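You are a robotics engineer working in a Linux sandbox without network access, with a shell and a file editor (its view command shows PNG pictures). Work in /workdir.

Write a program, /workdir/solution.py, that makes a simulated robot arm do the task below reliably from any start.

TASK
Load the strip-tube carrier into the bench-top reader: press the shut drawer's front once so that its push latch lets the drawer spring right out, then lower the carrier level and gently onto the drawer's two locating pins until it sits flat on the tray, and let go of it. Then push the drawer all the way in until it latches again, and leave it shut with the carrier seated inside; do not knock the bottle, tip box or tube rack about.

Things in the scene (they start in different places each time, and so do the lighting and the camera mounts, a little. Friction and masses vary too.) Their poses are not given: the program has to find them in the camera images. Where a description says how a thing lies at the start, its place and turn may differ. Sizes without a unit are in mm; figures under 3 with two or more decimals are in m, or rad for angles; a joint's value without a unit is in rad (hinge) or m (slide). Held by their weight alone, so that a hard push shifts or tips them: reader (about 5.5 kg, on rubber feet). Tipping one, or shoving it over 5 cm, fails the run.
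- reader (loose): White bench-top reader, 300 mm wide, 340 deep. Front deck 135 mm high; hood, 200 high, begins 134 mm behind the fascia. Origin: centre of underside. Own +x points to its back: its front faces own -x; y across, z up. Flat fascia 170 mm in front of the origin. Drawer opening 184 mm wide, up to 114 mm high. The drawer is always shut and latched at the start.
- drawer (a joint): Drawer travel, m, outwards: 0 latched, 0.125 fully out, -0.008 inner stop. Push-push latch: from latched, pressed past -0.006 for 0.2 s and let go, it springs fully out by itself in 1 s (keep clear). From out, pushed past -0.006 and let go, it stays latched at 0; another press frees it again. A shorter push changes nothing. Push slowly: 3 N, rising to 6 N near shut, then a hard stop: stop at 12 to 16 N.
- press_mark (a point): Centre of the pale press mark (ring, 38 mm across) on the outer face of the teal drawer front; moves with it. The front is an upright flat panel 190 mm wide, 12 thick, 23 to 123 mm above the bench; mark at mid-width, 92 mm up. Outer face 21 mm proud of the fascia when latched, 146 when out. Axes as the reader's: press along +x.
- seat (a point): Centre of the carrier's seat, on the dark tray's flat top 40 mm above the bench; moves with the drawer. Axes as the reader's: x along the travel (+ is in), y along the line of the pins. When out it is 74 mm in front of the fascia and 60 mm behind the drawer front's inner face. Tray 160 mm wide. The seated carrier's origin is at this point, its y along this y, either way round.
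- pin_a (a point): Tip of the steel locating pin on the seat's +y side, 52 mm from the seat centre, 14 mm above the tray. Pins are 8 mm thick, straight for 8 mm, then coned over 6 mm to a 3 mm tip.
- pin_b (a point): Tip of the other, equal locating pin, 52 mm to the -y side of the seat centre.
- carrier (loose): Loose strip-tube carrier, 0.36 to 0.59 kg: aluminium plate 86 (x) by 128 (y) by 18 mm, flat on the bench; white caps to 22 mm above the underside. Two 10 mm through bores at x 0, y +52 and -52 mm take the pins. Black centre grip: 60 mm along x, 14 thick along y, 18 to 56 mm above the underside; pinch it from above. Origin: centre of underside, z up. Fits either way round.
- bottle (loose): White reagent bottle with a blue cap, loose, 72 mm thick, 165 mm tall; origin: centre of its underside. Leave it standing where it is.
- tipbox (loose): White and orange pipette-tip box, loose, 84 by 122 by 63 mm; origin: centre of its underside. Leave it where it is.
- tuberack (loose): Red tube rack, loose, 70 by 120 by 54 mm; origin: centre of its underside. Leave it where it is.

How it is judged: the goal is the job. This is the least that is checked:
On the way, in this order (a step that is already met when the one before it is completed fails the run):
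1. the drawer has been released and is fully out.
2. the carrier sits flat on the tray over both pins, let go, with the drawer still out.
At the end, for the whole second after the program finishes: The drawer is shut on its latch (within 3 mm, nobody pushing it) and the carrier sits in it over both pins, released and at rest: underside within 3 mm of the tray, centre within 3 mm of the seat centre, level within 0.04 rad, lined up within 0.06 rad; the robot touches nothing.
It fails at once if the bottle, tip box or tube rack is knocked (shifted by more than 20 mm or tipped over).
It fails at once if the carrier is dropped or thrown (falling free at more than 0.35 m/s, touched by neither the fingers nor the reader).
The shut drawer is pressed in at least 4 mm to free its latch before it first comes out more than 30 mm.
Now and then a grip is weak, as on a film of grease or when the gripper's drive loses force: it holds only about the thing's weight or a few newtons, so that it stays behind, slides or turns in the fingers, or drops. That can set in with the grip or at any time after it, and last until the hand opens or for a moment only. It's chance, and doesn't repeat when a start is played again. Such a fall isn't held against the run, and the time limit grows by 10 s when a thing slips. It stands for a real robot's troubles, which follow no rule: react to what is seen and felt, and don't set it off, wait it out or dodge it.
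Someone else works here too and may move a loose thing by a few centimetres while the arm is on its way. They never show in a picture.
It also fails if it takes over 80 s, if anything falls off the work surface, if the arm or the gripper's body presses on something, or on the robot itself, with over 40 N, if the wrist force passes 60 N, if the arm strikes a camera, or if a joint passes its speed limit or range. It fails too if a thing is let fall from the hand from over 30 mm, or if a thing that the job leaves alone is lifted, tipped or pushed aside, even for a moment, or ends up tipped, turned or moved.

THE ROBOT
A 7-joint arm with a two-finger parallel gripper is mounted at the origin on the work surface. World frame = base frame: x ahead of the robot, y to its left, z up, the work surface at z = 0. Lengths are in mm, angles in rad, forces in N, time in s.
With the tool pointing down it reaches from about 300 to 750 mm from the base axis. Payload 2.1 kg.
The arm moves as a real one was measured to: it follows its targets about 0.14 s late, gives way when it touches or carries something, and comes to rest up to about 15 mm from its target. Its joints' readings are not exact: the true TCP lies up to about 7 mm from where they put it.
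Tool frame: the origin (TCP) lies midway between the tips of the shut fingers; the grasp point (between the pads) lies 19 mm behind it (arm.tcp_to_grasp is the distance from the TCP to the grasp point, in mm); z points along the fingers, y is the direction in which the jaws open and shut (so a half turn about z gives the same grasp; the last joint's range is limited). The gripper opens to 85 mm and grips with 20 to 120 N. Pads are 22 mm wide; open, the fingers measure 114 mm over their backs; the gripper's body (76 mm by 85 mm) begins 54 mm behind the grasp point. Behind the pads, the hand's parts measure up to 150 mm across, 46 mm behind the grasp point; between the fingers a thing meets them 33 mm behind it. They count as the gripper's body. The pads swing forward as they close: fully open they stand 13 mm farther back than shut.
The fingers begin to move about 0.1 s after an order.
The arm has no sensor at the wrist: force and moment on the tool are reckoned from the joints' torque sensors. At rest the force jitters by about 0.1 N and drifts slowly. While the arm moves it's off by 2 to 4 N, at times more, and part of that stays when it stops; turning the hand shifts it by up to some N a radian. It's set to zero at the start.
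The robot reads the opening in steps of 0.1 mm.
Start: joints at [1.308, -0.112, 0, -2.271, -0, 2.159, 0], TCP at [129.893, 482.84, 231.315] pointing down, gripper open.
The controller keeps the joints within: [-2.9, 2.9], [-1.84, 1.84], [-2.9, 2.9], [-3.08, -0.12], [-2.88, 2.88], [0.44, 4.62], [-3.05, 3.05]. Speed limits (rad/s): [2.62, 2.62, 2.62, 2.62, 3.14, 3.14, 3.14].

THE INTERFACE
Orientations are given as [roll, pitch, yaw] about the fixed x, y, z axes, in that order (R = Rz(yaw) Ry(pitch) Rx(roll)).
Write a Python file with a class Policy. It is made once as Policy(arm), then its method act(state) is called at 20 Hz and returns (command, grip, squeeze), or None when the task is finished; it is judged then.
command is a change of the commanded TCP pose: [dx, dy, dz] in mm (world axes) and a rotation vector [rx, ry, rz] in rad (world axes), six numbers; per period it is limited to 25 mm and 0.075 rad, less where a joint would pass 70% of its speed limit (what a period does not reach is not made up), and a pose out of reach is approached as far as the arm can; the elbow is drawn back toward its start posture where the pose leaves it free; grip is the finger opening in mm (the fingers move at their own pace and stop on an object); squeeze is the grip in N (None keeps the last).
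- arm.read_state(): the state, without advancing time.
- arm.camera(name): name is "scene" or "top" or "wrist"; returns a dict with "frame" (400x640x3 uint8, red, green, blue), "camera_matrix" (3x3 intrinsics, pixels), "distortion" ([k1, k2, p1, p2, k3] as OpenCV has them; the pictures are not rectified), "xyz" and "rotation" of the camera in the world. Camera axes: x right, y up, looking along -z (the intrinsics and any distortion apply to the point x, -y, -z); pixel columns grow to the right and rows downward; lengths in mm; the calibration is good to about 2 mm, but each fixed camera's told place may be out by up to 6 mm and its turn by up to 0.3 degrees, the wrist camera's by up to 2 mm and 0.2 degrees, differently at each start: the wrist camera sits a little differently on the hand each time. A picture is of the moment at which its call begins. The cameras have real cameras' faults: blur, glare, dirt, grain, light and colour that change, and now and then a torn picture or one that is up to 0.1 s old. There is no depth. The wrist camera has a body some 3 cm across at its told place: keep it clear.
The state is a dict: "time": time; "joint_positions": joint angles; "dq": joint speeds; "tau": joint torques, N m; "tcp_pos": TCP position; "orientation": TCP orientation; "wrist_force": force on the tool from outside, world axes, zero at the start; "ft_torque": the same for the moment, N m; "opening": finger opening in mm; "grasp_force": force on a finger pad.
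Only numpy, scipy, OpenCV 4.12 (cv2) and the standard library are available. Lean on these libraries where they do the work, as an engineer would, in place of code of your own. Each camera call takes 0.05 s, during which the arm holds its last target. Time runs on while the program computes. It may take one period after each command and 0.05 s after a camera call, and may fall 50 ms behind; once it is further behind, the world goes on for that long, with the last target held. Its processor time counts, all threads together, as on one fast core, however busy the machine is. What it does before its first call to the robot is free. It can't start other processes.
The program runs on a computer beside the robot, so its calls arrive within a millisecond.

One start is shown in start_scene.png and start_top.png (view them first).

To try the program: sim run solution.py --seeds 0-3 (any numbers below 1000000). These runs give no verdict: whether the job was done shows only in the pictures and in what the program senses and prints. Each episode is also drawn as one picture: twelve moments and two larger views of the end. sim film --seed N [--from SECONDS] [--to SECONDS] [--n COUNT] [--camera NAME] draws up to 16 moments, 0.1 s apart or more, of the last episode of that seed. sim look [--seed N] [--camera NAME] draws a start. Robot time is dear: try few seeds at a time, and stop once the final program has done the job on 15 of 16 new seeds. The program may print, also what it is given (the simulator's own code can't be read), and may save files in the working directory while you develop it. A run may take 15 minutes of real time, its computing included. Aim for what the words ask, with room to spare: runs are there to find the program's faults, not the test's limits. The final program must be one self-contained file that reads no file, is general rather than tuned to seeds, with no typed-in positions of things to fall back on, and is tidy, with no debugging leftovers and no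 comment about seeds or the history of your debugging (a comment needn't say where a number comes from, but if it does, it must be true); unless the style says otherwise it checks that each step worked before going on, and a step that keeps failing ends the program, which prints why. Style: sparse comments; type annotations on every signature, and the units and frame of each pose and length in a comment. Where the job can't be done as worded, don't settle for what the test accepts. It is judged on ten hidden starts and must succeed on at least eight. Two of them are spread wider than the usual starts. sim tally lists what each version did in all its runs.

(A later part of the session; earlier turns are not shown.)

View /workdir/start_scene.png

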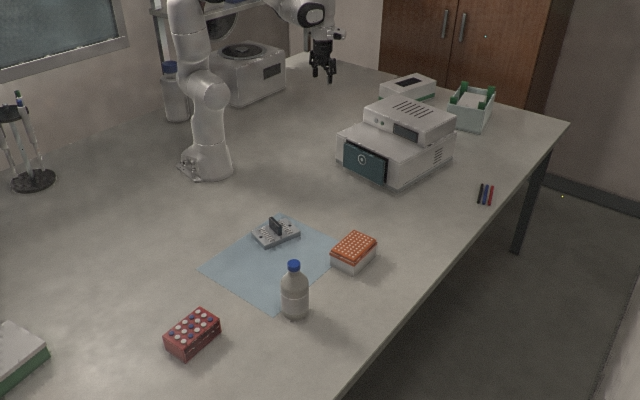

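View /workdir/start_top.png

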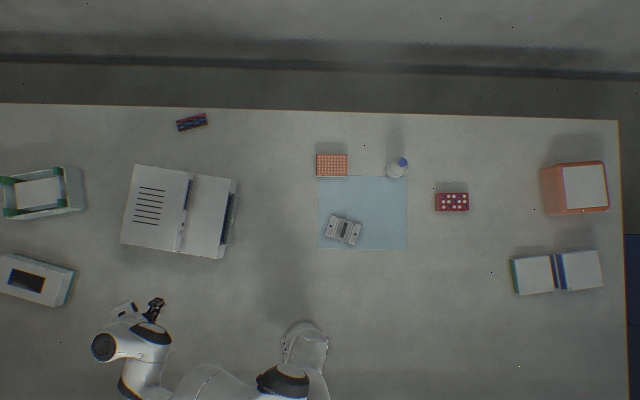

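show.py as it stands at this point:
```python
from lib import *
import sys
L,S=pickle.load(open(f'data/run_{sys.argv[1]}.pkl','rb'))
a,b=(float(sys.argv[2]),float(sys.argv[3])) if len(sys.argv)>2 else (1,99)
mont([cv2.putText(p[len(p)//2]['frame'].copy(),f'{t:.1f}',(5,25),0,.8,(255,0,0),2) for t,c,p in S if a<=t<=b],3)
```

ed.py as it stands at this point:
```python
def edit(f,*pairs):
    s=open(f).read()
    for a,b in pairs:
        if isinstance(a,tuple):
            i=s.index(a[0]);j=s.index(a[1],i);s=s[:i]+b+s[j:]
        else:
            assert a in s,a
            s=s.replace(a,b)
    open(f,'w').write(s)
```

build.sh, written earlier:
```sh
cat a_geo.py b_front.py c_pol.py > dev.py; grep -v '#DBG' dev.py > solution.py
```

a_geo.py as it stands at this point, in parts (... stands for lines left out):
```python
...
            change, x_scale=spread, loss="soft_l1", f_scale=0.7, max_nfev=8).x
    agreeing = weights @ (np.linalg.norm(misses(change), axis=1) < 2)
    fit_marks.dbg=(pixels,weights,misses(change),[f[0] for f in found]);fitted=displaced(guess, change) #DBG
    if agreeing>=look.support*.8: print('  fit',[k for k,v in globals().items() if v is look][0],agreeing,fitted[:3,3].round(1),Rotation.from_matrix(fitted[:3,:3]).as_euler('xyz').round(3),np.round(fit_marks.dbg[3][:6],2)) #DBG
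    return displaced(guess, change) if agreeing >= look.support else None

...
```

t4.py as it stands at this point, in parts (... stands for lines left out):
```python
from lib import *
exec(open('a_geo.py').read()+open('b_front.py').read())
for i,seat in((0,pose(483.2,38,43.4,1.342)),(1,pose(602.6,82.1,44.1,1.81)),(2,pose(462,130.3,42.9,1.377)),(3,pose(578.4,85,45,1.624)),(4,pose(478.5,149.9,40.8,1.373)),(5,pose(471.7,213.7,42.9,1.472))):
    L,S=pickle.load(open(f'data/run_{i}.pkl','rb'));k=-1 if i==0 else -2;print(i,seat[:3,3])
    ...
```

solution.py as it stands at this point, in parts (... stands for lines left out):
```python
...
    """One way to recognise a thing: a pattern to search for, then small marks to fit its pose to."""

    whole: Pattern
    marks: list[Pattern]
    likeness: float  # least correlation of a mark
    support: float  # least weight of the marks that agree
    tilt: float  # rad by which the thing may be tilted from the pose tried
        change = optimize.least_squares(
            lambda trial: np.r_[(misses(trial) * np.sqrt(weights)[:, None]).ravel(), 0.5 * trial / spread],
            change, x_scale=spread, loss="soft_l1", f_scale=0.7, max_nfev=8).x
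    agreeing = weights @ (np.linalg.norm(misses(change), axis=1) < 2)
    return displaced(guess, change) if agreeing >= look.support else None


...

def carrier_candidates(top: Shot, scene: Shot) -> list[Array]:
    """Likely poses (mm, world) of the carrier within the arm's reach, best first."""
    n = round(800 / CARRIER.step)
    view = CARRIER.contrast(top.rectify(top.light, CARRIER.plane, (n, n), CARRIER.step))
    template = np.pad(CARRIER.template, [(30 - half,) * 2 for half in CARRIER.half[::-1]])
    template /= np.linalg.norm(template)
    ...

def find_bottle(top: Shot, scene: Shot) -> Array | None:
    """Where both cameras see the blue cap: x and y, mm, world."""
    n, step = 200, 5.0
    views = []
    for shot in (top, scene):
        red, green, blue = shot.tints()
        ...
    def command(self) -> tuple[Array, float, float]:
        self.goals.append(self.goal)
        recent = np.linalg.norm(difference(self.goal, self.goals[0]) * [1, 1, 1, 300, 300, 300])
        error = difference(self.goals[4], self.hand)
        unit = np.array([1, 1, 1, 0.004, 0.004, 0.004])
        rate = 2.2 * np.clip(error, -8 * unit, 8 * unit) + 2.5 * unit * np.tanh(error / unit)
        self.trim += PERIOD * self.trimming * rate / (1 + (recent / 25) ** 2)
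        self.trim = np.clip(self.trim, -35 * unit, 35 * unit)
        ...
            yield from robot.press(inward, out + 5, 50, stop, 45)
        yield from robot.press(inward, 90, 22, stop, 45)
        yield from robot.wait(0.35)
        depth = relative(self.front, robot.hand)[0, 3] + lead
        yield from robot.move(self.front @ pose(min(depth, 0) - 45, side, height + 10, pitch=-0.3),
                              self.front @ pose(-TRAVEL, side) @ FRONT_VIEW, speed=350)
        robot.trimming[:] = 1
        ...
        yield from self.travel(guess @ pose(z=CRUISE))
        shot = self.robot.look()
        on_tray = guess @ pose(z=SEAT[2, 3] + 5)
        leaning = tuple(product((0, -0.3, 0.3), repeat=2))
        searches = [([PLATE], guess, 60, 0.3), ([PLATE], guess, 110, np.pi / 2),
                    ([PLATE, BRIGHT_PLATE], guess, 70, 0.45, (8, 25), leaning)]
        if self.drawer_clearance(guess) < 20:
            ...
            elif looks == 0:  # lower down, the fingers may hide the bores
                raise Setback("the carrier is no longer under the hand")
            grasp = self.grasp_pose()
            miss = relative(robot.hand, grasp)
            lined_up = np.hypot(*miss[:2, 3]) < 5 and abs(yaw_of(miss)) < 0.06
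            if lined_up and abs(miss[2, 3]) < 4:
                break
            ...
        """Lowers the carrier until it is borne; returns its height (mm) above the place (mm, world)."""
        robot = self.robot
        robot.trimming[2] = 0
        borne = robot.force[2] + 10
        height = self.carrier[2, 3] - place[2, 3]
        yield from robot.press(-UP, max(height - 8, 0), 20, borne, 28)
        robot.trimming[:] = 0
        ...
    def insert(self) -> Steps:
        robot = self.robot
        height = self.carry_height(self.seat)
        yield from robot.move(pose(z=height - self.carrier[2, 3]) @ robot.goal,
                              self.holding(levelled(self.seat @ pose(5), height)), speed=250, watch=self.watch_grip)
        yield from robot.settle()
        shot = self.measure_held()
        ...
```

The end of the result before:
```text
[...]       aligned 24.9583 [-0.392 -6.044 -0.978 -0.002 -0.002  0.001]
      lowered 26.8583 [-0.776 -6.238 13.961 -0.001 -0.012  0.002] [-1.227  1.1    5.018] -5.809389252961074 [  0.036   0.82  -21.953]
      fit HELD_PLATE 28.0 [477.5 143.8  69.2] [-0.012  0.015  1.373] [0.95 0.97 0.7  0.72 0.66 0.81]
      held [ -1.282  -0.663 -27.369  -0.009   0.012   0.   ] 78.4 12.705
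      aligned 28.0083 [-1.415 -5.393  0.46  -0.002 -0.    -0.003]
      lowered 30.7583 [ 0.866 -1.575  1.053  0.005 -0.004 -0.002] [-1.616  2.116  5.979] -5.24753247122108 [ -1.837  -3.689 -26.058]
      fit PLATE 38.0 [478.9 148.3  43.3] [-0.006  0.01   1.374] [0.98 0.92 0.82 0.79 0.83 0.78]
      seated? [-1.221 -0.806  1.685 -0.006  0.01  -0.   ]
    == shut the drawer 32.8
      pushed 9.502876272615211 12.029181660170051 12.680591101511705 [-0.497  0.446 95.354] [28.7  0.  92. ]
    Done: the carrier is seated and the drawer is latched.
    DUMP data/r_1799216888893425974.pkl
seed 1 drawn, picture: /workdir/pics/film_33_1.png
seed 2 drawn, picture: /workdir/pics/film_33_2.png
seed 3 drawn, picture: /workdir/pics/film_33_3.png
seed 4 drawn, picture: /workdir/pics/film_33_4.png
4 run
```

```bash
cd /workdir; python3 show.py i3 26 46; grep -E "look" inj.log | sed -n 20,48p | cut -c1-100; grep front inj.log | head -8
```

View /workdir/m.png

```text
    look wrist 52.1 err [-1.964 -2.909  0.474 -0.007 -0.001  0.001] F [ 2.7  1.1 -0.7]
    look wrist 0.0 err [0. 0. 0. 0. 0. 0.] F [0. 0. 0.]
    look top 0.1 err [ 0.053 -0.019  0.004 -0.    -0.    -0.   ] F [-0. -0. -0.]
    look scene 0.1 err [ 0.053 -0.019  0.004 -0.    -0.    -0.   ] F [-0. -0. -0.]
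    look wrist 3.5 err [ 0.452 -0.635 -1.24  -0.001 -0.001 -0.001] F [ 0.9 -1.8 -0.3]
    look wrist 9.4 err [-0.514  0.193  1.     0.    -0.005  0.002] F [ 0.7 -1.6 -1.1]
    look wrist 11.5 err [-1.343  0.26   0.297  0.     0.     0.001] F [-1.4 -1.8  1.2]
    look wrist 13.9 err [-0.737 -2.35   0.839 -0.007  0.002  0.002] F [ 2.1  0.5 -1.5]
    look wrist 15.7 err [ 4.52  -0.2    1.379  0.003 -0.002 -0.001] F [-0.1  0.   0. ]
    look wrist 17.7 err [ 1.374  0.161 -1.81   0.002 -0.003  0.001] F [ 0.  -0.5 -0.1]
    look wrist 18.6 err [ 1.52   0.537 -1.425  0.005 -0.    -0.   ] F [-1.3  0.2  0.6]
    look wrist 19.5 err [ 4.733 -1.649  1.547  0.004  0.     0.007] F [-0.4  0.2 -2.6]
    look wrist 23.1 err [-2.07  -0.007 -0.764 -0.001  0.001 -0.001] F [-0.9  0.2  1.1]
    look wrist 24.9 err [ 1.763 -0.827  0.865 -0.004  0.001 -0.005] F [ 1.3 -1.4  0.7]
    look wrist 26.9 err [ 1.189 -0.149 -1.802  0.    -0.002  0.   ] F [-1.5 -2.5  1.3]
    look wrist 27.8 err [ 1.323 -0.082 -1.311  0.001  0.001  0.   ] F [-1.6 -0.6  2.2]
    look wrist 28.7 err [ 3.718 -0.56  -4.794  0.003  0.003  0.   ] F [ 1.4 -1.1 -5.3]
    look wrist 31.8 err [-0.707  2.785 -0.752  0.006  0.002 -0.003] F [ 0.7 -0.6 -5.1]
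    look wrist 34.0 err [ 1.053  0.289 -0.752  0.001 -0.003 -0.001] F [-0.3 -1.6 -4.6]
    look wrist 38.9 err [ 1.461 -0.182 -1.732 -0.002  0.001 -0.001] F [1.  0.2 0.4]
    look wrist 49.4 err [ 0.269  0.487 -0.079  0.001  0.001 -0.002] F [-0.5 -1.3 -1.4]
    look wrist 0.0 err [0. 0. 0. 0. 0. 0.] F [0. 0. 0.]
    look top 0.1 err [ 0.048  0.004  0.028  0.    -0.    -0.   ] F [-0.1 -0.   0. ]
    look scene 0.1 err [ 0.048  0.004  0.028  0.    -0.    -0.   ] F [-0.1 -0.   0. ]
    look wrist 4.0 err [ 2.613  0.753  1.902  0.01  -0.003 -0.003] F [-1.2  0.  -2.7]
    look wrist 11.0 err [-1.722  0.867  1.432  0.002  0.004  0.   ] F [ 0.2 -0.5 -1.6]
    look wrist 13.0 err [-2.926  0.452 -0.962 -0.001 -0.002 -0.005] F [-1.9 -0.4 -1.8]
    look wrist 15.7 err [-0.781 -0.121  1.198 -0.    -0.002 -0.004] F [ 1.8 -0.5 -1.8]
    look wrist 17.6 err [ 0.034 -0.08   0.442 -0.001 -0.003 -0.001] F [-0.6  0.2 -0.6]
      front [601.53 119.95   1.82] 0.5
      front [ 608.68 -416.49    1.57] 0.23
      fronts [np.float64(0.55), np.float64(0.23)]
    == measure the drawer front 3.1
      front [588.39 139.93   1.81] 1.04
      front [618.77  13.92   1.82] 1.28
      seat vs front [-6.726 -0.367  4.298] 0.0025167346343285576
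      front [589.35 139.43   1.81] 1.14
```

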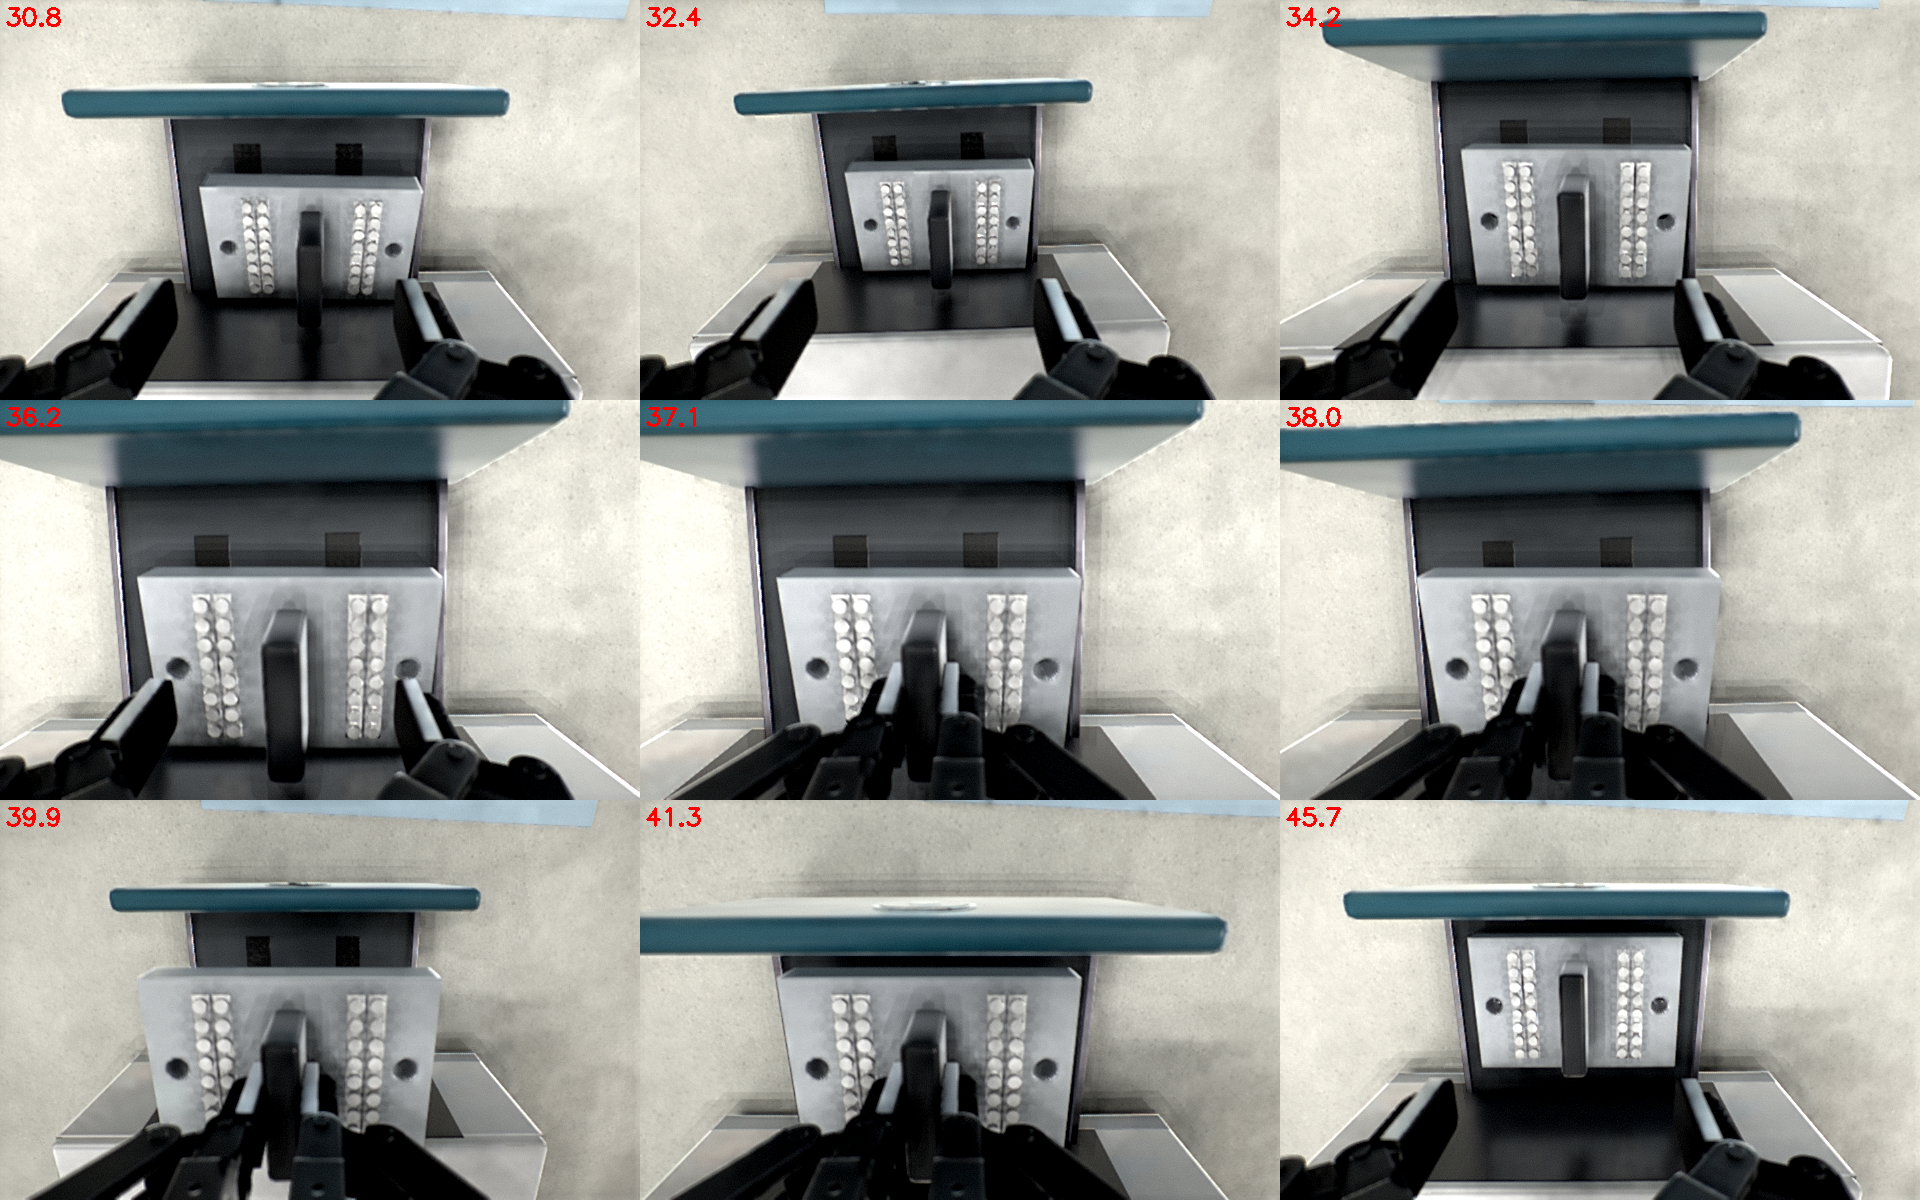

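```bash
cd /workdir; python3 - <<'E'
from ed import edit
edit('a_geo.py',
("    agreeing = weights @ (np.linalg.norm(misses(change), axis=1) < 2)\n","    agreeing = weights * (np.linalg.norm(misses(change), axis=1) < 2)\n"),
("if agreeing>=look.support*.8","if agreeing.sum()>=look.support*.8"),("[0],agreeing,fitted","[0],agreeing.sum(),fitted"),
("if agreeing >= look.support else None","if agreeing.sum() >= look.support and weights[:2].any() else None"),
("    marks: list[Pattern]\n","    marks: list[Pattern]  # one of the first two must be seen, as the others may repeat\n"),
)
edit('c_pol.py',
("""        yield from robot.move(pose(z=height - self.carrier[2, 3]) @ robot.goal,
""","""        x, y, z = relative(self.seat, self.carrier)[:3, 3]  # mm, seat frame
        if x > 15 and abs(y) < 80 and z < 70:  # picked up from the tray, too near the opening to go straight up
            yield from robot.move(pose(*(self.seat[:3, 0] * (5 - x) + 8 * UP)) @ robot.goal, speed=100)
        yield from robot.move(pose(z=height - (robot.goal @ self.held)[2, 3]) @ robot.goal,
"""),
("BORES" if False else "        leaning = tuple(product((0, -0.3, 0.3), repeat=2))\n","        leaning = tuple(product((0, -0.3, 0.3), repeat=2))  # pitch and roll, rad, carrier frame\n"),
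("        depth = relative(self.front, robot.hand)[0, 3] + lead\n","        depth = relative(self.front, robot.hand)[0, 3] + lead  # mm along the front's x\n"),
("            miss = relative(robot.hand, grasp)\n","            miss = relative(robot.hand, grasp)  # mm, hand frame\n"),
("        borne = robot.force[2] + 10\n","        borne = robot.force[2] + 10  # N along world z\n"),
("        unit = np.array([1, 1, 1, 0.004, 0.004, 0.004])\n","        unit = np.array([1, 1, 1, 0.004, 0.004, 0.004])  # mm and rad, world axes\n"),
("        error = difference(self.goals[4], self.hand)\n","        error = difference(self.goals[4], self.hand)  # against the goal of 0.2 s ago, as the arm lags\n"),
)
edit('b_front.py',("    n = round(800 / CARRIER.step)\n","    n = round(800 / CARRIER.step)  # cells in 800 mm to each side of the world's origin\n"),
("    n, step = 200, 5.0\n","    n, step = 200, 5.0  # cells to each side of the world's origin, and mm per cell\n"))
E
sh build.sh; python3 t4.py | grep -c fit; awk 'length>120' solution.py; cat solution.py
```

```text
35
            quality, seat = TRAY_END.search(shot, (self.seat @ pose(yaw=a) for a in np.linspace(-0.15, 0.15, 21)), 40)[0]
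"""Loads the strip-tube carrier into the bench-top reader.

Units are mm, rad, N and s. A pose is a 4x4 matrix.
The "front" frame has the reader's axes and lies on the bench, below the press mark.
"""
from __future__ import annotations

from collections import deque
from itertools import product
from typing import Any, Callable, Generator, Iterable, NamedTuple

import cv2
import numpy as np
from scipy import ndimage, optimize
from scipy.spatial.distance import cdist
from scipy.spatial.transform import Rotation

cv2.setNumThreads(1)

Array = np.ndarray
Steps = Generator[None, None, Any]


# Geometry

def pose(x: float = 0, y: float = 0, z: float = 0, yaw: float = 0, pitch: float = 0, roll: float = 0) -> Array:
    # mm and rad, parent frame
    out = np.eye(4)
    out[:3, :3] = Rotation.from_euler("xyz", [roll, pitch, yaw]).as_matrix()
    out[:3, 3] = x, y, z
    return out


def apply(frame: Array, points: Any) -> Array:
    # mm in the frame -> mm in its parent
    return np.asarray(points, float) @ frame[:3, :3].T + frame[:3, 3]


def relative(frame: Array, other: Array) -> Array:
    # two poses (mm) in one parent frame -> the second in the frame of the first
    return np.linalg.solve(frame, other)


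def difference(goal: Array, start: Array) -> Array:
    # shift (mm) and rotation vector (rad) between two poses, in their parent's axes
    turn = Rotation.from_matrix(goal[:3, :3] @ start[:3, :3].T)
    return np.r_[goal[:3, 3] - start[:3, 3], turn.as_rotvec()]


def displaced(start: Array, change: Array) -> Array:
    # change: shift (mm) and rotation vector (rad), in the axes of the pose's parent
    out = start.copy()
    out[:3, 3] += change[:3]
    out[:3, :3] = Rotation.from_rotvec(change[3:]).as_matrix() @ start[:3, :3]
    return out


def yaw_of(frame: Array) -> float:
    # rad about the parent's z
    return float(np.arctan2(frame[1, 0], frame[0, 0]))


def tilt_of(frame: Array) -> float:
    # rad between the frame's z and its parent's
    return float(np.arccos(np.clip(frame[2, 2], -1, 1)))


def levelled(frame: Array, height: float) -> Array:
    # pose and height: mm, world
    return pose(frame[0, 3], frame[1, 3], height, yaw_of(frame))


def grid(xs: Any, ys: Any, zs: Any) -> Array:
    # n x 3 points, mm, in the caller's frame
    return np.stack(np.meshgrid(xs, ys, zs, indexing="ij"), -1).reshape(-1, 3).astype(float)


# Vision

class Shot:
    """The undistorted median of a few pictures from one camera."""

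    def __init__(self, pictures: list[dict]) -> None:
        middle = pictures[len(pictures) // 2]
        self.matrix = np.array(middle["camera_matrix"], float)
        median = np.sort([p["frame"] for p in pictures], axis=0)[len(pictures) // 2]
        maps = cv2.initUndistortRectifyMap(self.matrix, np.array(middle["distortion"], float), None, self.matrix,
                                           median.shape[1::-1], cv2.CV_32FC1)
        self.rgb = cv2.remap(median, *maps, cv2.INTER_LINEAR, borderMode=cv2.BORDER_REPLICATE).astype(np.float32)
        self.light = np.log(cv2.cvtColor(self.rgb, cv2.COLOR_RGB2GRAY) + 10)
        self.pose = pose(*middle["xyz"], *middle["rotation"][::-1]) @ pose(roll=np.pi)  # mm, world; OpenCV's axes
        self.projection = self.matrix @ np.linalg.inv(self.pose)[:3]

    def project(self, points: Array) -> Array:
        # mm, world -> pixels
        scaled = apply(self.projection, points)
        return scaled[..., :2] / np.maximum(scaled[..., 2:], 1)

    def on_plane(self, pixels: Array, height: float) -> Array:
        # n x 2 pixels -> n x 3 mm, world, at the height in mm above the bench
        rays = np.c_[pixels, np.ones(len(pixels))] @ np.linalg.inv(self.projection[:, :3]).T
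        return self.pose[:3, 3] + rays * (height - self.pose[2, 3]) / rays[:, 2:]

    def rectify(self, image: Array, plane: Array, half: tuple[int, int], step: float) -> Array:
        # plane: pose, mm, world; half: cells to each side along its x (columns) and y (rows); step: mm per cell
        cells = np.array([[step, 0, -half[0] * step], [0, step, -half[1] * step], [0, 0, 0], [0, 0, 1]])
        return cv2.warpPerspective(image, self.projection @ plane @ cells, (2 * half[0] + 1, 2 * half[1] + 1),
                                   flags=cv2.INTER_LINEAR | cv2.WARP_INVERSE_MAP, borderMode=cv2.BORDER_REPLICATE)

    def tints(self) -> Array:
        """Red, green and blue planes, with the light's colour and brightness divided out."""
        pixels = self.rgb[::8, ::8].reshape(-1, 3)
        white = np.median(pixels[pixels[:, 0] >= np.median(pixels[:, 0])], axis=0)
        balanced = cv2.GaussianBlur(self.rgb / np.maximum(white, 1), (0, 0), 1.0)
        return np.moveaxis(balanced, 2, 0) / (balanced.mean(2) + 0.1)


class Pattern:
    """Light and dark markings on a flat part of a thing."""

    def __init__(self, paint: Callable[[Array, Array], Array], centre: Any, half: tuple[float, float],
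                 step: float, grain: float, weight: float = 1.0) -> None:
        # centre: mm, the thing's frame; half (size), step (cell size) and grain (blur): mm
        self.centre, self.step, self.grain, self.weight = np.array(centre, float), step, grain, weight
        self.plane = pose(*centre)
        self.half = round(half[0] / step), round(half[1] / step)
        x, y = np.meshgrid(*(np.arange(-n, n + 1) * step for n in self.half))
        self.template = self.contrast(paint(x + centre[0], y + centre[1]).astype(np.float32))

    def contrast(self, image: Array) -> Array:
        sigma = self.grain / self.step
        wide = 2 * round(5 * sigma) + 1
        return np.tanh((cv2.GaussianBlur(image, (0, 0), sigma) - cv2.blur(image, (wide, wide))) / 0.12)

    def scores(self, shot: Shot, frame: Array, reach: float) -> Array:
        # frame: the thing's pose, mm, world; reach: largest shift along its x and y, mm
        n = round(reach / self.step)
        view = shot.rectify(shot.light, frame @ self.plane, (self.half[0] + n, self.half[1] + n), self.step)
        return cv2.matchTemplate(self.contrast(view), self.template, cv2.TM_CCOEFF_NORMED)

    def match(self, shot: Shot, frame: Array, reach: float) -> tuple[float, Array]:
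        """The best correlation and the pose (mm, world) shifted to it by at most reach (mm)."""
        scores = self.scores(shot, frame, reach)
        _, quality, _, cell = cv2.minMaxLoc(scores)
        shifted = frame.copy()
        shifted[:3, 3] += frame[:3, :2] @ (np.array(cell) - len(scores) // 2) * self.step
        return quality, shifted

    def search(self, shot: Shot, frames: Iterable[Array], reach: float) -> list[tuple[float, Array]]:
        # frames: poses to try, mm, world; reach: mm; best match first
        return sorted((self.match(shot, frame, reach) for frame in frames), key=lambda found: -found[0])


class Look(NamedTuple):
    """One way to recognise a thing: a pattern to search for, then small marks to fit its pose to."""

    whole: Pattern
    marks: list[Pattern]  # one of the first two must be seen, as the others may repeat
    likeness: float  # least correlation of a mark
    support: float  # least weight of the marks that agree
    tilt: float  # rad by which the thing may be tilted from the pose tried


def paint_bores(x: Array, y: Array) -> Array:
    # mm, carrier frame -> log brightness
    return -0.8 * (np.hypot(x, abs(y) - 52) < 5)


def paint_plate(x: Array, y: Array) -> Array:
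    # mm, carrier frame -> log brightness
    caps = (np.hypot(x % 9 - 4.5, abs(abs(y) - 32.5) - 4.5) < 3.3) & (abs(x) < 36)
    return 0.3 * caps + paint_bores(x, y)


def paint_outline(x: Array, y: Array) -> Array:
    # mm, carrier frame -> log brightness against the dark tray
    return 0.6 * ((abs(x) < 43) & (abs(y) < 64)) + paint_bores(x, y)


def paint_carrier(x: Array, y: Array) -> Array:
    # mm, carrier frame -> log brightness
    rim = abs(np.maximum(abs(x) - 45, abs(y) - 66)) < 2
    return paint_plate(x, y) - 0.8 * ((abs(x) < 30) & (abs(y) < 8)) - 0.15 * rim


def paint_tray(x: Array, y: Array) -> Array:
    # mm, seat frame -> log brightness of the tray's two dark strips
    return -0.3 * ((abs(x) < 35) & (abs(abs(y) - 33) < 9))


def paint_pins(x: Array, y: Array) -> Array:
    # mm, seat frame -> log brightness
    return 0.8 * (np.hypot(x, abs(y) - 52) < 1.6)


CARRIER = Pattern(paint_carrier, (0, 0, 22), (51, 72), 3.0, 2.5)
TRAY_END = Pattern(paint_tray, (-36, 0, 0), (11, 50), 0.5, 1.2)
BORES = [Pattern(paint_bores, c, (8, 8), 0.25, 1.0, 3) for c in grid(0, [-52, 52], 17)]
CAPS = [Pattern(paint_plate, c, (5, 5), 0.25, 0.8) for c in grid(np.arange(-31.5, 32, 9), [-37, -28, 28, 37], 22)]
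CORNERS = [Pattern(paint_outline, c, (8, 8), 0.25, 0.8, 2) for c in grid([-43, 43], [-64, 64], 17)]
PINS = [Pattern(paint_pins, c, (3.5, 3.5), 0.25, 0.6, 3) for c in grid(0, [-52, 52], 14)]
STRIP_ENDS = [Pattern(paint_tray, c, (7, 14), 0.25, 0.8) for c in grid([-35, 35], [-33, 33], 0)]

TRAY = Look(Pattern(paint_tray, (0, 0, 0), (42, 47), 1.0, 1.2), PINS + STRIP_ENDS, 0.55, 7, 0.004)
PLATE = Look(Pattern(paint_plate, (0, 0, 21), (38, 60), 1.25, 1.1), BORES + CAPS, 0.55, 22, 0.15)
# The shut fingers hide the far half of the plate.
HELD_PLATE = Look(Pattern(paint_plate, (-16, 0, 21), (23, 60), 1.25, 1.1), BORES + CAPS, 0.55, 20, 0.15)
# Over the dark tray the camera may overexpose the plate, so that the caps vanish.
BRIGHT_PLATE = Look(Pattern(paint_outline, (0, 0, 17), (50, 70), 2.0, 1.8), BORES + CORNERS, 0.65, 10, 0.15)
BRIGHT_HELD_PLATE = Look(Pattern(paint_bores, (0, 0, 17), (9, 60), 1.25, 1.5), BORES, 0.75, 6, 0.004)


def fit_marks(shot: Shot, look: Look, guess: Array) -> Array | None:
    """The pose (mm, world) that the marks near the guess (mm, world) agree on."""
    centres = np.array([mark.centre for mark in look.marks])
    spread = np.array([30, 30, 30, look.tilt, look.tilt, 0.3])  # mm and rad, world axes
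    change = np.zeros(6)

    def misses(trial: Array) -> Array:
        # mm and rad, world axes -> pixels
        return shot.project(apply(displaced(guess, trial), centres)) - pixels

    for reach in (4.0, 3.0, 2.0):
        found = [mark.match(shot, displaced(guess, change), reach) for mark in look.marks]
        pixels = shot.project(np.array([apply(frame, c) for (_, frame), c in zip(found, centres)]))
        weights = np.array([mark.weight * (quality > look.likeness) for (quality, _), mark in zip(found, look.marks)])
        if weights.sum() < look.support / 3:
            return None
        change = optimize.least_squares(
            lambda trial: np.r_[(misses(trial) * np.sqrt(weights)[:, None]).ravel(), 0.5 * trial / spread],
            change, x_scale=spread, loss="soft_l1", f_scale=0.7, max_nfev=8).x
    agreeing = weights * (np.linalg.norm(misses(change), axis=1) < 2)
    return displaced(guess, change) if agreeing.sum() >= look.support and weights[:2].any() else None


def find(shot: Shot, looks: list[Look], guess: Array, reach: float, turn: float, rises: tuple[float, ...] = (0,),
         tilts: tuple[tuple[float, float], ...] = ((0, 0),)) -> Array | None:
    """A thing's pose (mm, world) in a wrist picture.

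    About the guess (mm, world), in its frame, it tries shifts up to reach (mm), yaws up to
    turn (rad), the rises (mm) and the tilts (pitch and roll, rad).
    """
    yaws = np.linspace(-turn, turn, 2 * round(turn / 0.075) + 1)
    frames = [guess @ pose(0, 0, z, yaw, *tilt) for z, yaw, tilt in product(rises, yaws, tilts)]
    for look in looks:
        for quality, frame in look.whole.search(shot, frames, reach)[:3]:
            fitted = fit_marks(shot, look, frame) if quality > 0.2 else None
            if fitted is not None:
                return fitted
    return None


def carrier_candidates(top: Shot, scene: Shot) -> list[Array]:
    """Likely poses (mm, world) of the carrier within the arm's reach, best first."""
    n = round(800 / CARRIER.step)  # cells in 800 mm to each side of the world's origin
    view = CARRIER.contrast(top.rectify(top.light, CARRIER.plane, (n, n), CARRIER.step))
    template = np.pad(CARRIER.template, [(30 - half,) * 2 for half in CARRIER.half[::-1]])
    template /= np.linalg.norm(template)
    yaws = np.arange(0, np.pi, np.pi / 18)
    scores = np.array([cv2.filter2D(view, -1, ndimage.rotate(template, -np.degrees(yaw), reshape=False, order=1))
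                       for yaw in yaws])
    energy = np.sqrt(cv2.blur(view ** 2, (41, 41)) + 0.02) * 41
    side = scene.rectify(scene.light, pose(z=40), (n, n), CARRIER.step)
    dark_grip = ndimage.maximum_filter(cv2.blur(side, (25, 25)) - cv2.blur(side, (5, 5)), 13)
    x, y = np.meshgrid(*[np.arange(-n, n + 1) * CARRIER.step] * 2)
    merit = (scores.max(0) / energy + 0.2 * np.tanh(dark_grip / 0.4)) * (x > 0) * (abs(np.hypot(x, y) - 525) < 275)
    peaks = np.argwhere((merit == ndimage.maximum_filter(merit, 35)) & (merit > 0.35))
    best = sorted(map(tuple, peaks), key=lambda cell: -merit[cell])[:3]
    return [pose(x[row, col], y[row, col], 0, yaws[scores[:, row, col].argmax()]) for row, col in best]


def find_bottle(top: Shot, scene: Shot) -> Array | None:
    """Where both cameras see the blue cap: x and y, mm, world."""
    n, step = 200, 5.0  # cells to each side of the world's origin, and mm per cell
    views = []
    for shot in (top, scene):
        red, green, blue = shot.tints()
        view = shot.rectify(blue - np.maximum(red, green), pose(z=157), (n, n), step)
        views.append(cv2.GaussianBlur(view, (0, 0), 2.0)[:, n:])
    _, blueness, _, cell = cv2.minMaxLoc(np.minimum(*views))
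    return (np.array(cell) - [0, n]) * step if blueness > 0.15 else None


def find_boxes(top: Shot) -> Array:
    """Points (n x 2, mm, world) on everything red or orange: the tube rack and the tip box."""
    red, green, _ = top.tints()
    pixels = np.argwhere((red - green)[::2, ::2] > 0.2)[:, ::-1] * 2
    return top.on_plane(pixels, 55)[:, :2]


def panel_outline(margin: float) -> Array:
    # mm, front frame: the outline of the drawer front as seen from ahead and above, grown by the margin (mm)
    across, up = np.linspace(-85, 85, 18), np.linspace(32, 114, 9)
    return np.r_[grid(0, [-95 - margin, 95 + margin], up), grid(0, across, 23 - margin), grid(10, across, 123 + margin)]


def mark_circle(radius: float) -> Array:
    # radius and result: mm, front frame
    turn = np.linspace(0, 2 * np.pi, 16, endpoint=False)
    return np.c_[0 * turn, radius * np.cos(turn), 92 + radius * np.sin(turn)]


def fit_front(shot: Shot, teal: Array, guess: Array, reach: float, turn: float) -> tuple[float, Array]:
    """Quality and pose (mm, world) of the drawer front, within reach (mm) and turn (rad) of the guess (mm, world)."""
    maps = np.dstack([teal, cv2.GaussianBlur(shot.light, (0, 0), 0.6)])

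    def cost(trials: Array, margin: float) -> Array:
        # trials: rows of x, y (mm) and yaw (rad), world; margin: mm to each side of an edge
< truncated lines 311-567 >
...se (mm, world) on the bench with room for the carrier and the hand."""
        here = levelled(self.carrier, 0)
        for shift in sorted(grid(np.arange(-300, 301, 25), np.arange(-300, 301, 25), 0), key=np.linalg.norm):
            spot = pose(*shift) @ here
            if (350 < np.hypot(*spot[:2, 3]) < 680 and self.drawer_clearance(spot) > 55
                    and self.bottle_distance(spot, spot) > 150 and np.all(cdist(self.boxes, [spot[:2, 3]]) > 105)):
                return spot
        raise GiveUp("there is no free place for the carrier on the bench")

    def travel(self, *waypoints: Array) -> Steps:
        """Takes the empty hand over everything in front of the hood to hand poses (mm, world)."""
        robot, first = self.robot, waypoints[0]
        if np.linalg.norm((first - robot.goal)[:2, 3]) > 20 or abs(yaw_of(relative(robot.goal, first))) > 0.3:
            waypoints = (*(pose(z=max(CRUISE - p[2, 3], 0)) @ p for p in (robot.goal, first)), *waypoints)
        yield from robot.move(*waypoints)
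        yield from robot.settle()

    # Drawer

    def view_front(self, out: float) -> Steps:
        """Looks for the drawer front, out (mm) from latched; returns its pose (mm, world) or None."""
        expected = self.front @ pose(-out)
        yield from self.travel(expected @ FRONT_VIEW)
        return find_front(self.robot.look(), expected)

    def measure_front(self) -> Steps:
        front = yield from self.view_front(0)
        if front is None:
            front = find_front(self.robot.look("scene"))
            self.front = self.front if front is None else front
            raise Setback("no drawer front in the wrist picture")
        self.front = front

    def push_drawer(self, out: float) -> Steps:
        """Pushes the drawer from out (mm) to its inner stop and backs away faster than it can spring."""
        robot, inward = self.robot, self.front[:3, 0]
        lead = 10  # mm along the front's x from the TCP to the edge of the pads
        side, height = 0.0, 92.0  # mm, front frame
        if self.bottle is not None:
            x, y, _ = relative(self.front, pose(*self.bottle))[:3, 3]
            if -out - 150 < x < 0 and abs(y) < 135:
                side, height = -np.sign(y) * min(135 - abs(y), 65), 105.0
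        robot.opening = 0
        yield from self.travel(self.front @ pose(-out - lead - 18, side, height, pitch=-0.3))
        stop = 12.5 - robot.force @ inward / 2  # N; part of the reading at rest lasts through the push
        robot.trimming[:] = 0
        if out:
            yield from robot.press(inward, out + 5, 50, stop, 45)
        yield from robot.press(inward, 90, 22, stop, 45)
        yield from robot.wait(0.35)
        depth = relative(self.front, robot.hand)[0, 3] + lead  # mm along the front's x
        yield from robot.move(self.front @ pose(min(depth, 0) - 45, side, height + 10, pitch=-0.3),
                              self.front @ pose(-TRAVEL, side) @ FRONT_VIEW, speed=350)
        robot.trimming[:] = 1
        yield from robot.wait(0.4)

    def drawer_position(self, expected: float) -> Steps:
        """Returns how far (mm) the drawer is out along the front's -x, looking first where it is expected (mm)."""
        for out in (expected, TRAVEL - expected, expected + 25, TRAVEL / 2):
            front = yield from self.view_front(out)
            if front is not None:
                return -relative(self.front, front)[0, 3]
        raise GiveUp("the drawer front is not to be seen after the push")

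    def open_drawer(self) -> Steps:
        yield from self.push_drawer(0)
        out = yield from self.drawer_position(TRAVEL)
        if out < 15:
            yield from self.measure_front()
            raise Setback("the latch did not let go")
        if out < TRAVEL - 15:
            raise GiveUp(f"something holds the drawer at {out:.0f} mm")

    def measure_seat(self) -> Steps:
        expected = self.front @ pose(-TRAVEL) @ SEAT
        self.robot.opening = 85
        yield from self.travel(expected @ pose(5, 0, 105))
        seat = find(self.robot.look(), [TRAY], expected, 35, 0.15)
        if seat is None or abs(seat[2, 3] - SEAT[2, 3]) > 15:
            raise Setback("no pins in the wrist picture")
        self.seat = levelled(seat, seat[2, 3])
        self.front = levelled(seat @ pose(TRAVEL - SEAT[0, 3]), 0)

    def shut_drawer(self) -> Steps:
        yield from self.push_drawer(TRAVEL)
        if (yield from self.drawer_position(0)) > 15:
            raise Setback("the drawer did not stay latched")

    # Carrier

    def spot_carrier(self, guess: Array) -> Steps:
        """Looks down on a guess (mm, world); returns the carrier's pose (mm, world) or None."""
        guess = levelled(self.best_way_round(guess), 0)
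        yield from self.travel(guess @ pose(z=CRUISE))
        shot = self.robot.look()
        on_tray = guess @ pose(z=SEAT[2, 3] + 5)
        leaning = tuple(product((0, -0.3, 0.3), repeat=2))  # pitch and roll, rad, carrier frame
        searches = [([PLATE], guess, 60, 0.3), ([PLATE], guess, 110, np.pi / 2),
                    ([PLATE, BRIGHT_PLATE], guess, 70, 0.45, (8, 25), leaning)]
        if self.drawer_clearance(guess) < 20:
            searches.insert(0, ([PLATE, BRIGHT_PLATE], on_tray, 60, 0.45, (0, 12)))
            searches.insert(3, ([PLATE, BRIGHT_PLATE], on_tray, 60, 0.45, (8, 24), leaning))
        return next((c for c in (find(shot, *search) for search in searches) if c is not None), None)

    def locate_carrier(self) -> Steps:
        robot = self.robot
        if robot.opening < 85:
            robot.opening = 85
            yield from robot.wait(0.4)
        carrier = yield from self.spot_carrier(self.carrier)
        if carrier is None:
            bearing = np.arctan2(robot.hand[1, 3], robot.hand[0, 3])
            drawn_in = pose(yaw=bearing - 0.7) @ pose(330, 0, 270, 1.5)  # out of the top camera's way, mm, world
            yield from self.travel(drawn_in)
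            for guess in carrier_candidates(robot.look("top"), robot.look("scene")):
                if carrier is None and relative(self.front, guess)[0, 3] < 0:
                    carrier = yield from self.spot_carrier(guess)
        if carrier is None:
            raise Setback("the carrier is not to be seen upright")
        self.carrier = self.best_way_round(carrier)

    def grasp_pose(self) -> Array:
        """Hand pose (mm, world) on the carrier's grip, leaning with it as far as the drawer leaves room."""
        roll, pitch, yaw = Rotation.from_matrix(self.carrier[:3, :3]).as_euler("xyz")
        lean = np.clip([pitch, roll], [-0.2, -0.4], [0.2, 0.4]) * (tilt_of(self.carrier) > 0.07)
        return pose(*(self.carrier @ GRASP)[:3, 3], yaw, *lean)

    def pick(self) -> Steps:
        robot = self.robot
        yield from self.travel(self.grasp_pose() @ pose(z=55))
        for looks in range(5):
            seen = find(robot.look(), [PLATE, BRIGHT_PLATE], self.carrier, 45, 0.3)
            if seen is not None:
                self.carrier = seen
            elif looks == 0:  # lower down, the fingers may hide the bores
                raise Setback("the carrier is no longer under the hand")
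            grasp = self.grasp_pose()
            miss = relative(robot.hand, grasp)  # mm, hand frame
            lined_up = np.hypot(*miss[:2, 3]) < 5 and abs(yaw_of(miss)) < 0.06
            if lined_up and abs(miss[2, 3]) < 4:
                break
            detour = [] if lined_up else [robot.goal @ pose(z=45 + miss[2, 3]), grasp @ pose(z=45)]
            yield from robot.move(*detour, grasp, speed=110, limit=12)
            yield from robot.settle(1.5)
        else:
            raise Setback("the hand does not line up with the carrier's grip")
        robot.trimming[:] = 0
        robot.opening = 0
        for _ in range(25):
            before = robot.state["opening"]
            yield
            if before < 25 and before - robot.state["opening"] < 0.2:
                break
        yield from robot.wait(0.1)
        robot.trimming[:] = 1
        if not 9 < robot.state["opening"] < 19:
            raise Setback("the fingers did not close on the carrier's grip")
        self.held = relative(grasp, self.carrier)
        robot.carrying = True
        robot.trim[2] += LOAD_SAG
        self.measure_held()
        yield from self.lift_off()

    def lift_off(self) -> Steps:
        robot, gripped, place = self.robot, self.held, self.carrier
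        yield from robot.move(pose(z=22) @ robot.goal, speed=100)
        yield from robot.wait(0.2)
        seen = self.measure_held() is not None
        slip = relative(gripped, self.held)  # mm, carrier frame
        if not seen or np.linalg.norm(slip[:3, 3]) > 3 or tilt_of(slip) > 0.1:
            yield from self.lower(place)
            yield from self.release()
            raise Setback("the carrier slid in the fingers")

    def watch_grip(self) -> None:
        """Breaks off the carry if the grip fades while there is still bench below."""
        if self.robot.state["grasp_force"] < SQUEEZE / 3 and self.drawer_clearance(self.carrier) > 55:
            self.robot.halt()
            raise Setback("the grip has gone weak")

    def measure_held(self) -> Shot | None:
        """Updates the carrier's pose in the hand; returns the picture if the carrier was seen."""
        shot = self.robot.look()
        hand = shot.pose @ np.linalg.inv(self.robot.mount)
        seen = find(shot, [HELD_PLATE], hand @ self.held, 12, 0)
        if seen is None:
            seen = find(shot, [HELD_PLATE], hand @ self.held, 20, 0.075, (6, 0, -7, -14, -21),
                        ((0, 0), (-0.25, 0), (0.25, 0)))
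        if seen is None:
            seen = find(shot, [BRIGHT_HELD_PLATE], hand @ self.held, 12, 0, (0, -7, -14, -21))
        if seen is None:
            return None
        self.held = relative(hand, seen)
        if tilt_of(self.held) < 0.045:  # within the error of the fit
            self.held = levelled(self.held, self.held[2, 3])
        return shot

    def holding(self, carrier: Array) -> Array:
        """The hand pose that puts the gripped carrier at the given pose (both mm, world)."""
        return carrier @ np.linalg.inv(self.held)

    def lower(self, place: Array) -> Steps:
        """Lowers the carrier until it is borne; returns its height (mm) above the place (mm, world)."""
        robot = self.robot
        robot.trimming[2] = 0
        borne = robot.force[2] + 10  # N along world z
        height = self.carrier[2, 3] - place[2, 3]
        yield from robot.press(-UP, max(height - 8, 0), 20, borne, 28)
        robot.trimming[:] = 0
        yield from robot.press(-UP, 50, 20, borne, 28)
        yield from robot.wait(0.15)
        robot.halt()
        return self.carrier[2, 3] - place[2, 3]

    def release(self) -> Steps:
        robot = self.robot
        robot.carrying = False
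        robot.trim[2] -= LOAD_SAG
        robot.opening = 85
        yield from robot.wait(0.4)

    def carry_height(self, place: Array) -> float:
        """Height (mm above the bench) of the carrier's underside on its way to a place (mm, world)."""
        near_bottle = self.bottle is None or self.bottle_distance(self.carrier, place) < 150
        return 195.0 if near_bottle else 155.0

    def park(self) -> Steps:
        robot, spot = self.robot, self.free_spot()
        height = self.carry_height(spot)
        far = np.linalg.norm((spot - self.carrier)[:2, 3]) > 1
        over = [levelled(self.carrier, height), levelled(spot, height)] if far else []
        yield from robot.move(*map(self.holding, [*over, spot @ pose(z=20)]), speed=200)
        yield from robot.settle()
        yield from self.lower(spot)
        yield from self.release()

    def clear_way(self) -> Steps:
        yield from self.locate_carrier()
        if self.drawer_clearance(self.carrier) < 40:
            yield from self.pick()
            yield from self.park()
            yield from self.locate_carrier()
        if self.drawer_clearance(self.carrier) < 20:
            raise Setback("the carrier is still in the drawer's way")

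    def check_seat(self, shot: Shot) -> None:
        """Follows the reader if the end of the tray, seen past the carrier, is not where it was."""
        quality, seat = TRAY_END.match(shot, self.seat, 2.5)
        if quality < 0.5:
            quality, seat = TRAY_END.search(shot, (self.seat @ pose(yaw=a) for a in np.linspace(-0.15, 0.15, 21)), 40)[0]
            if quality > 0.75:
                self.front = seat @ relative(self.seat, self.front)
                self.seat = seat

    def insert(self) -> Steps:
        robot = self.robot
        height = self.carry_height(self.seat)
        x, y, z = relative(self.seat, self.carrier)[:3, 3]  # mm, seat frame
        if x > 15 and abs(y) < 80 and z < 70:  # picked up from the tray, too near the opening to go straight up
            yield from robot.move(pose(*(self.seat[:3, 0] * (5 - x) + 8 * UP)) @ robot.goal, speed=100)
        yield from robot.move(pose(z=height - (robot.goal @ self.held)[2, 3]) @ robot.goal,
                              self.holding(levelled(self.seat @ pose(5), height)), speed=250, watch=self.watch_grip)
        yield from robot.settle()
        shot = self.measure_held()
        if shot is not None:
            self.check_seat(shot)
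        for x, y in ((0, 0), (0, 0), (3, 0), (-3, 0), (0, 3), (0, -3)):  # mm, seat frame
            if tilt_of(self.held) > 0.25:
                raise Setback("the carrier has turned in the fingers")
            over_pins = self.seat @ pose(x, y, 27)
            yield from robot.move(self.holding(over_pins), speed=120, limit=12)
            yield from robot.settle()
            if self.measure_held() is None:
                raise Setback("the carrier is not to be seen in the hand")
            robot.goal = self.holding(over_pins)
            robot.trimming[2] = 0
            yield from robot.settle(1.2, 1.5)
            if (yield from self.lower(self.seat)) < 4.5:
                yield from self.release()
                return
        raise Setback("the bores do not go over the pins")

    def is_seated(self) -> bool:
        offset = relative(self.seat, self.carrier)  # mm, seat frame
        return (np.hypot(*offset[:2, 3]) < 3 and abs(offset[2, 3]) < 5 and tilt_of(offset) < 0.07
                and abs(np.sin(yaw_of(offset))) < 0.04)

    def load(self) -> Steps:
        yield from self.locate_carrier()
        if self.is_seated():
            return
        yield from self.pick()
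        yield from self.insert()
        yield from self.travel(self.seat @ pose(5, 0, 105))
        seen = find(self.robot.look(), [PLATE, BRIGHT_PLATE], self.seat, 15, 0)
        if seen is None:
            raise Setback("the carrier is not to be seen on the seat")
        self.carrier = seen
        if not self.is_seated():
            raise Setback("the carrier does not sit flat over both pins")
```

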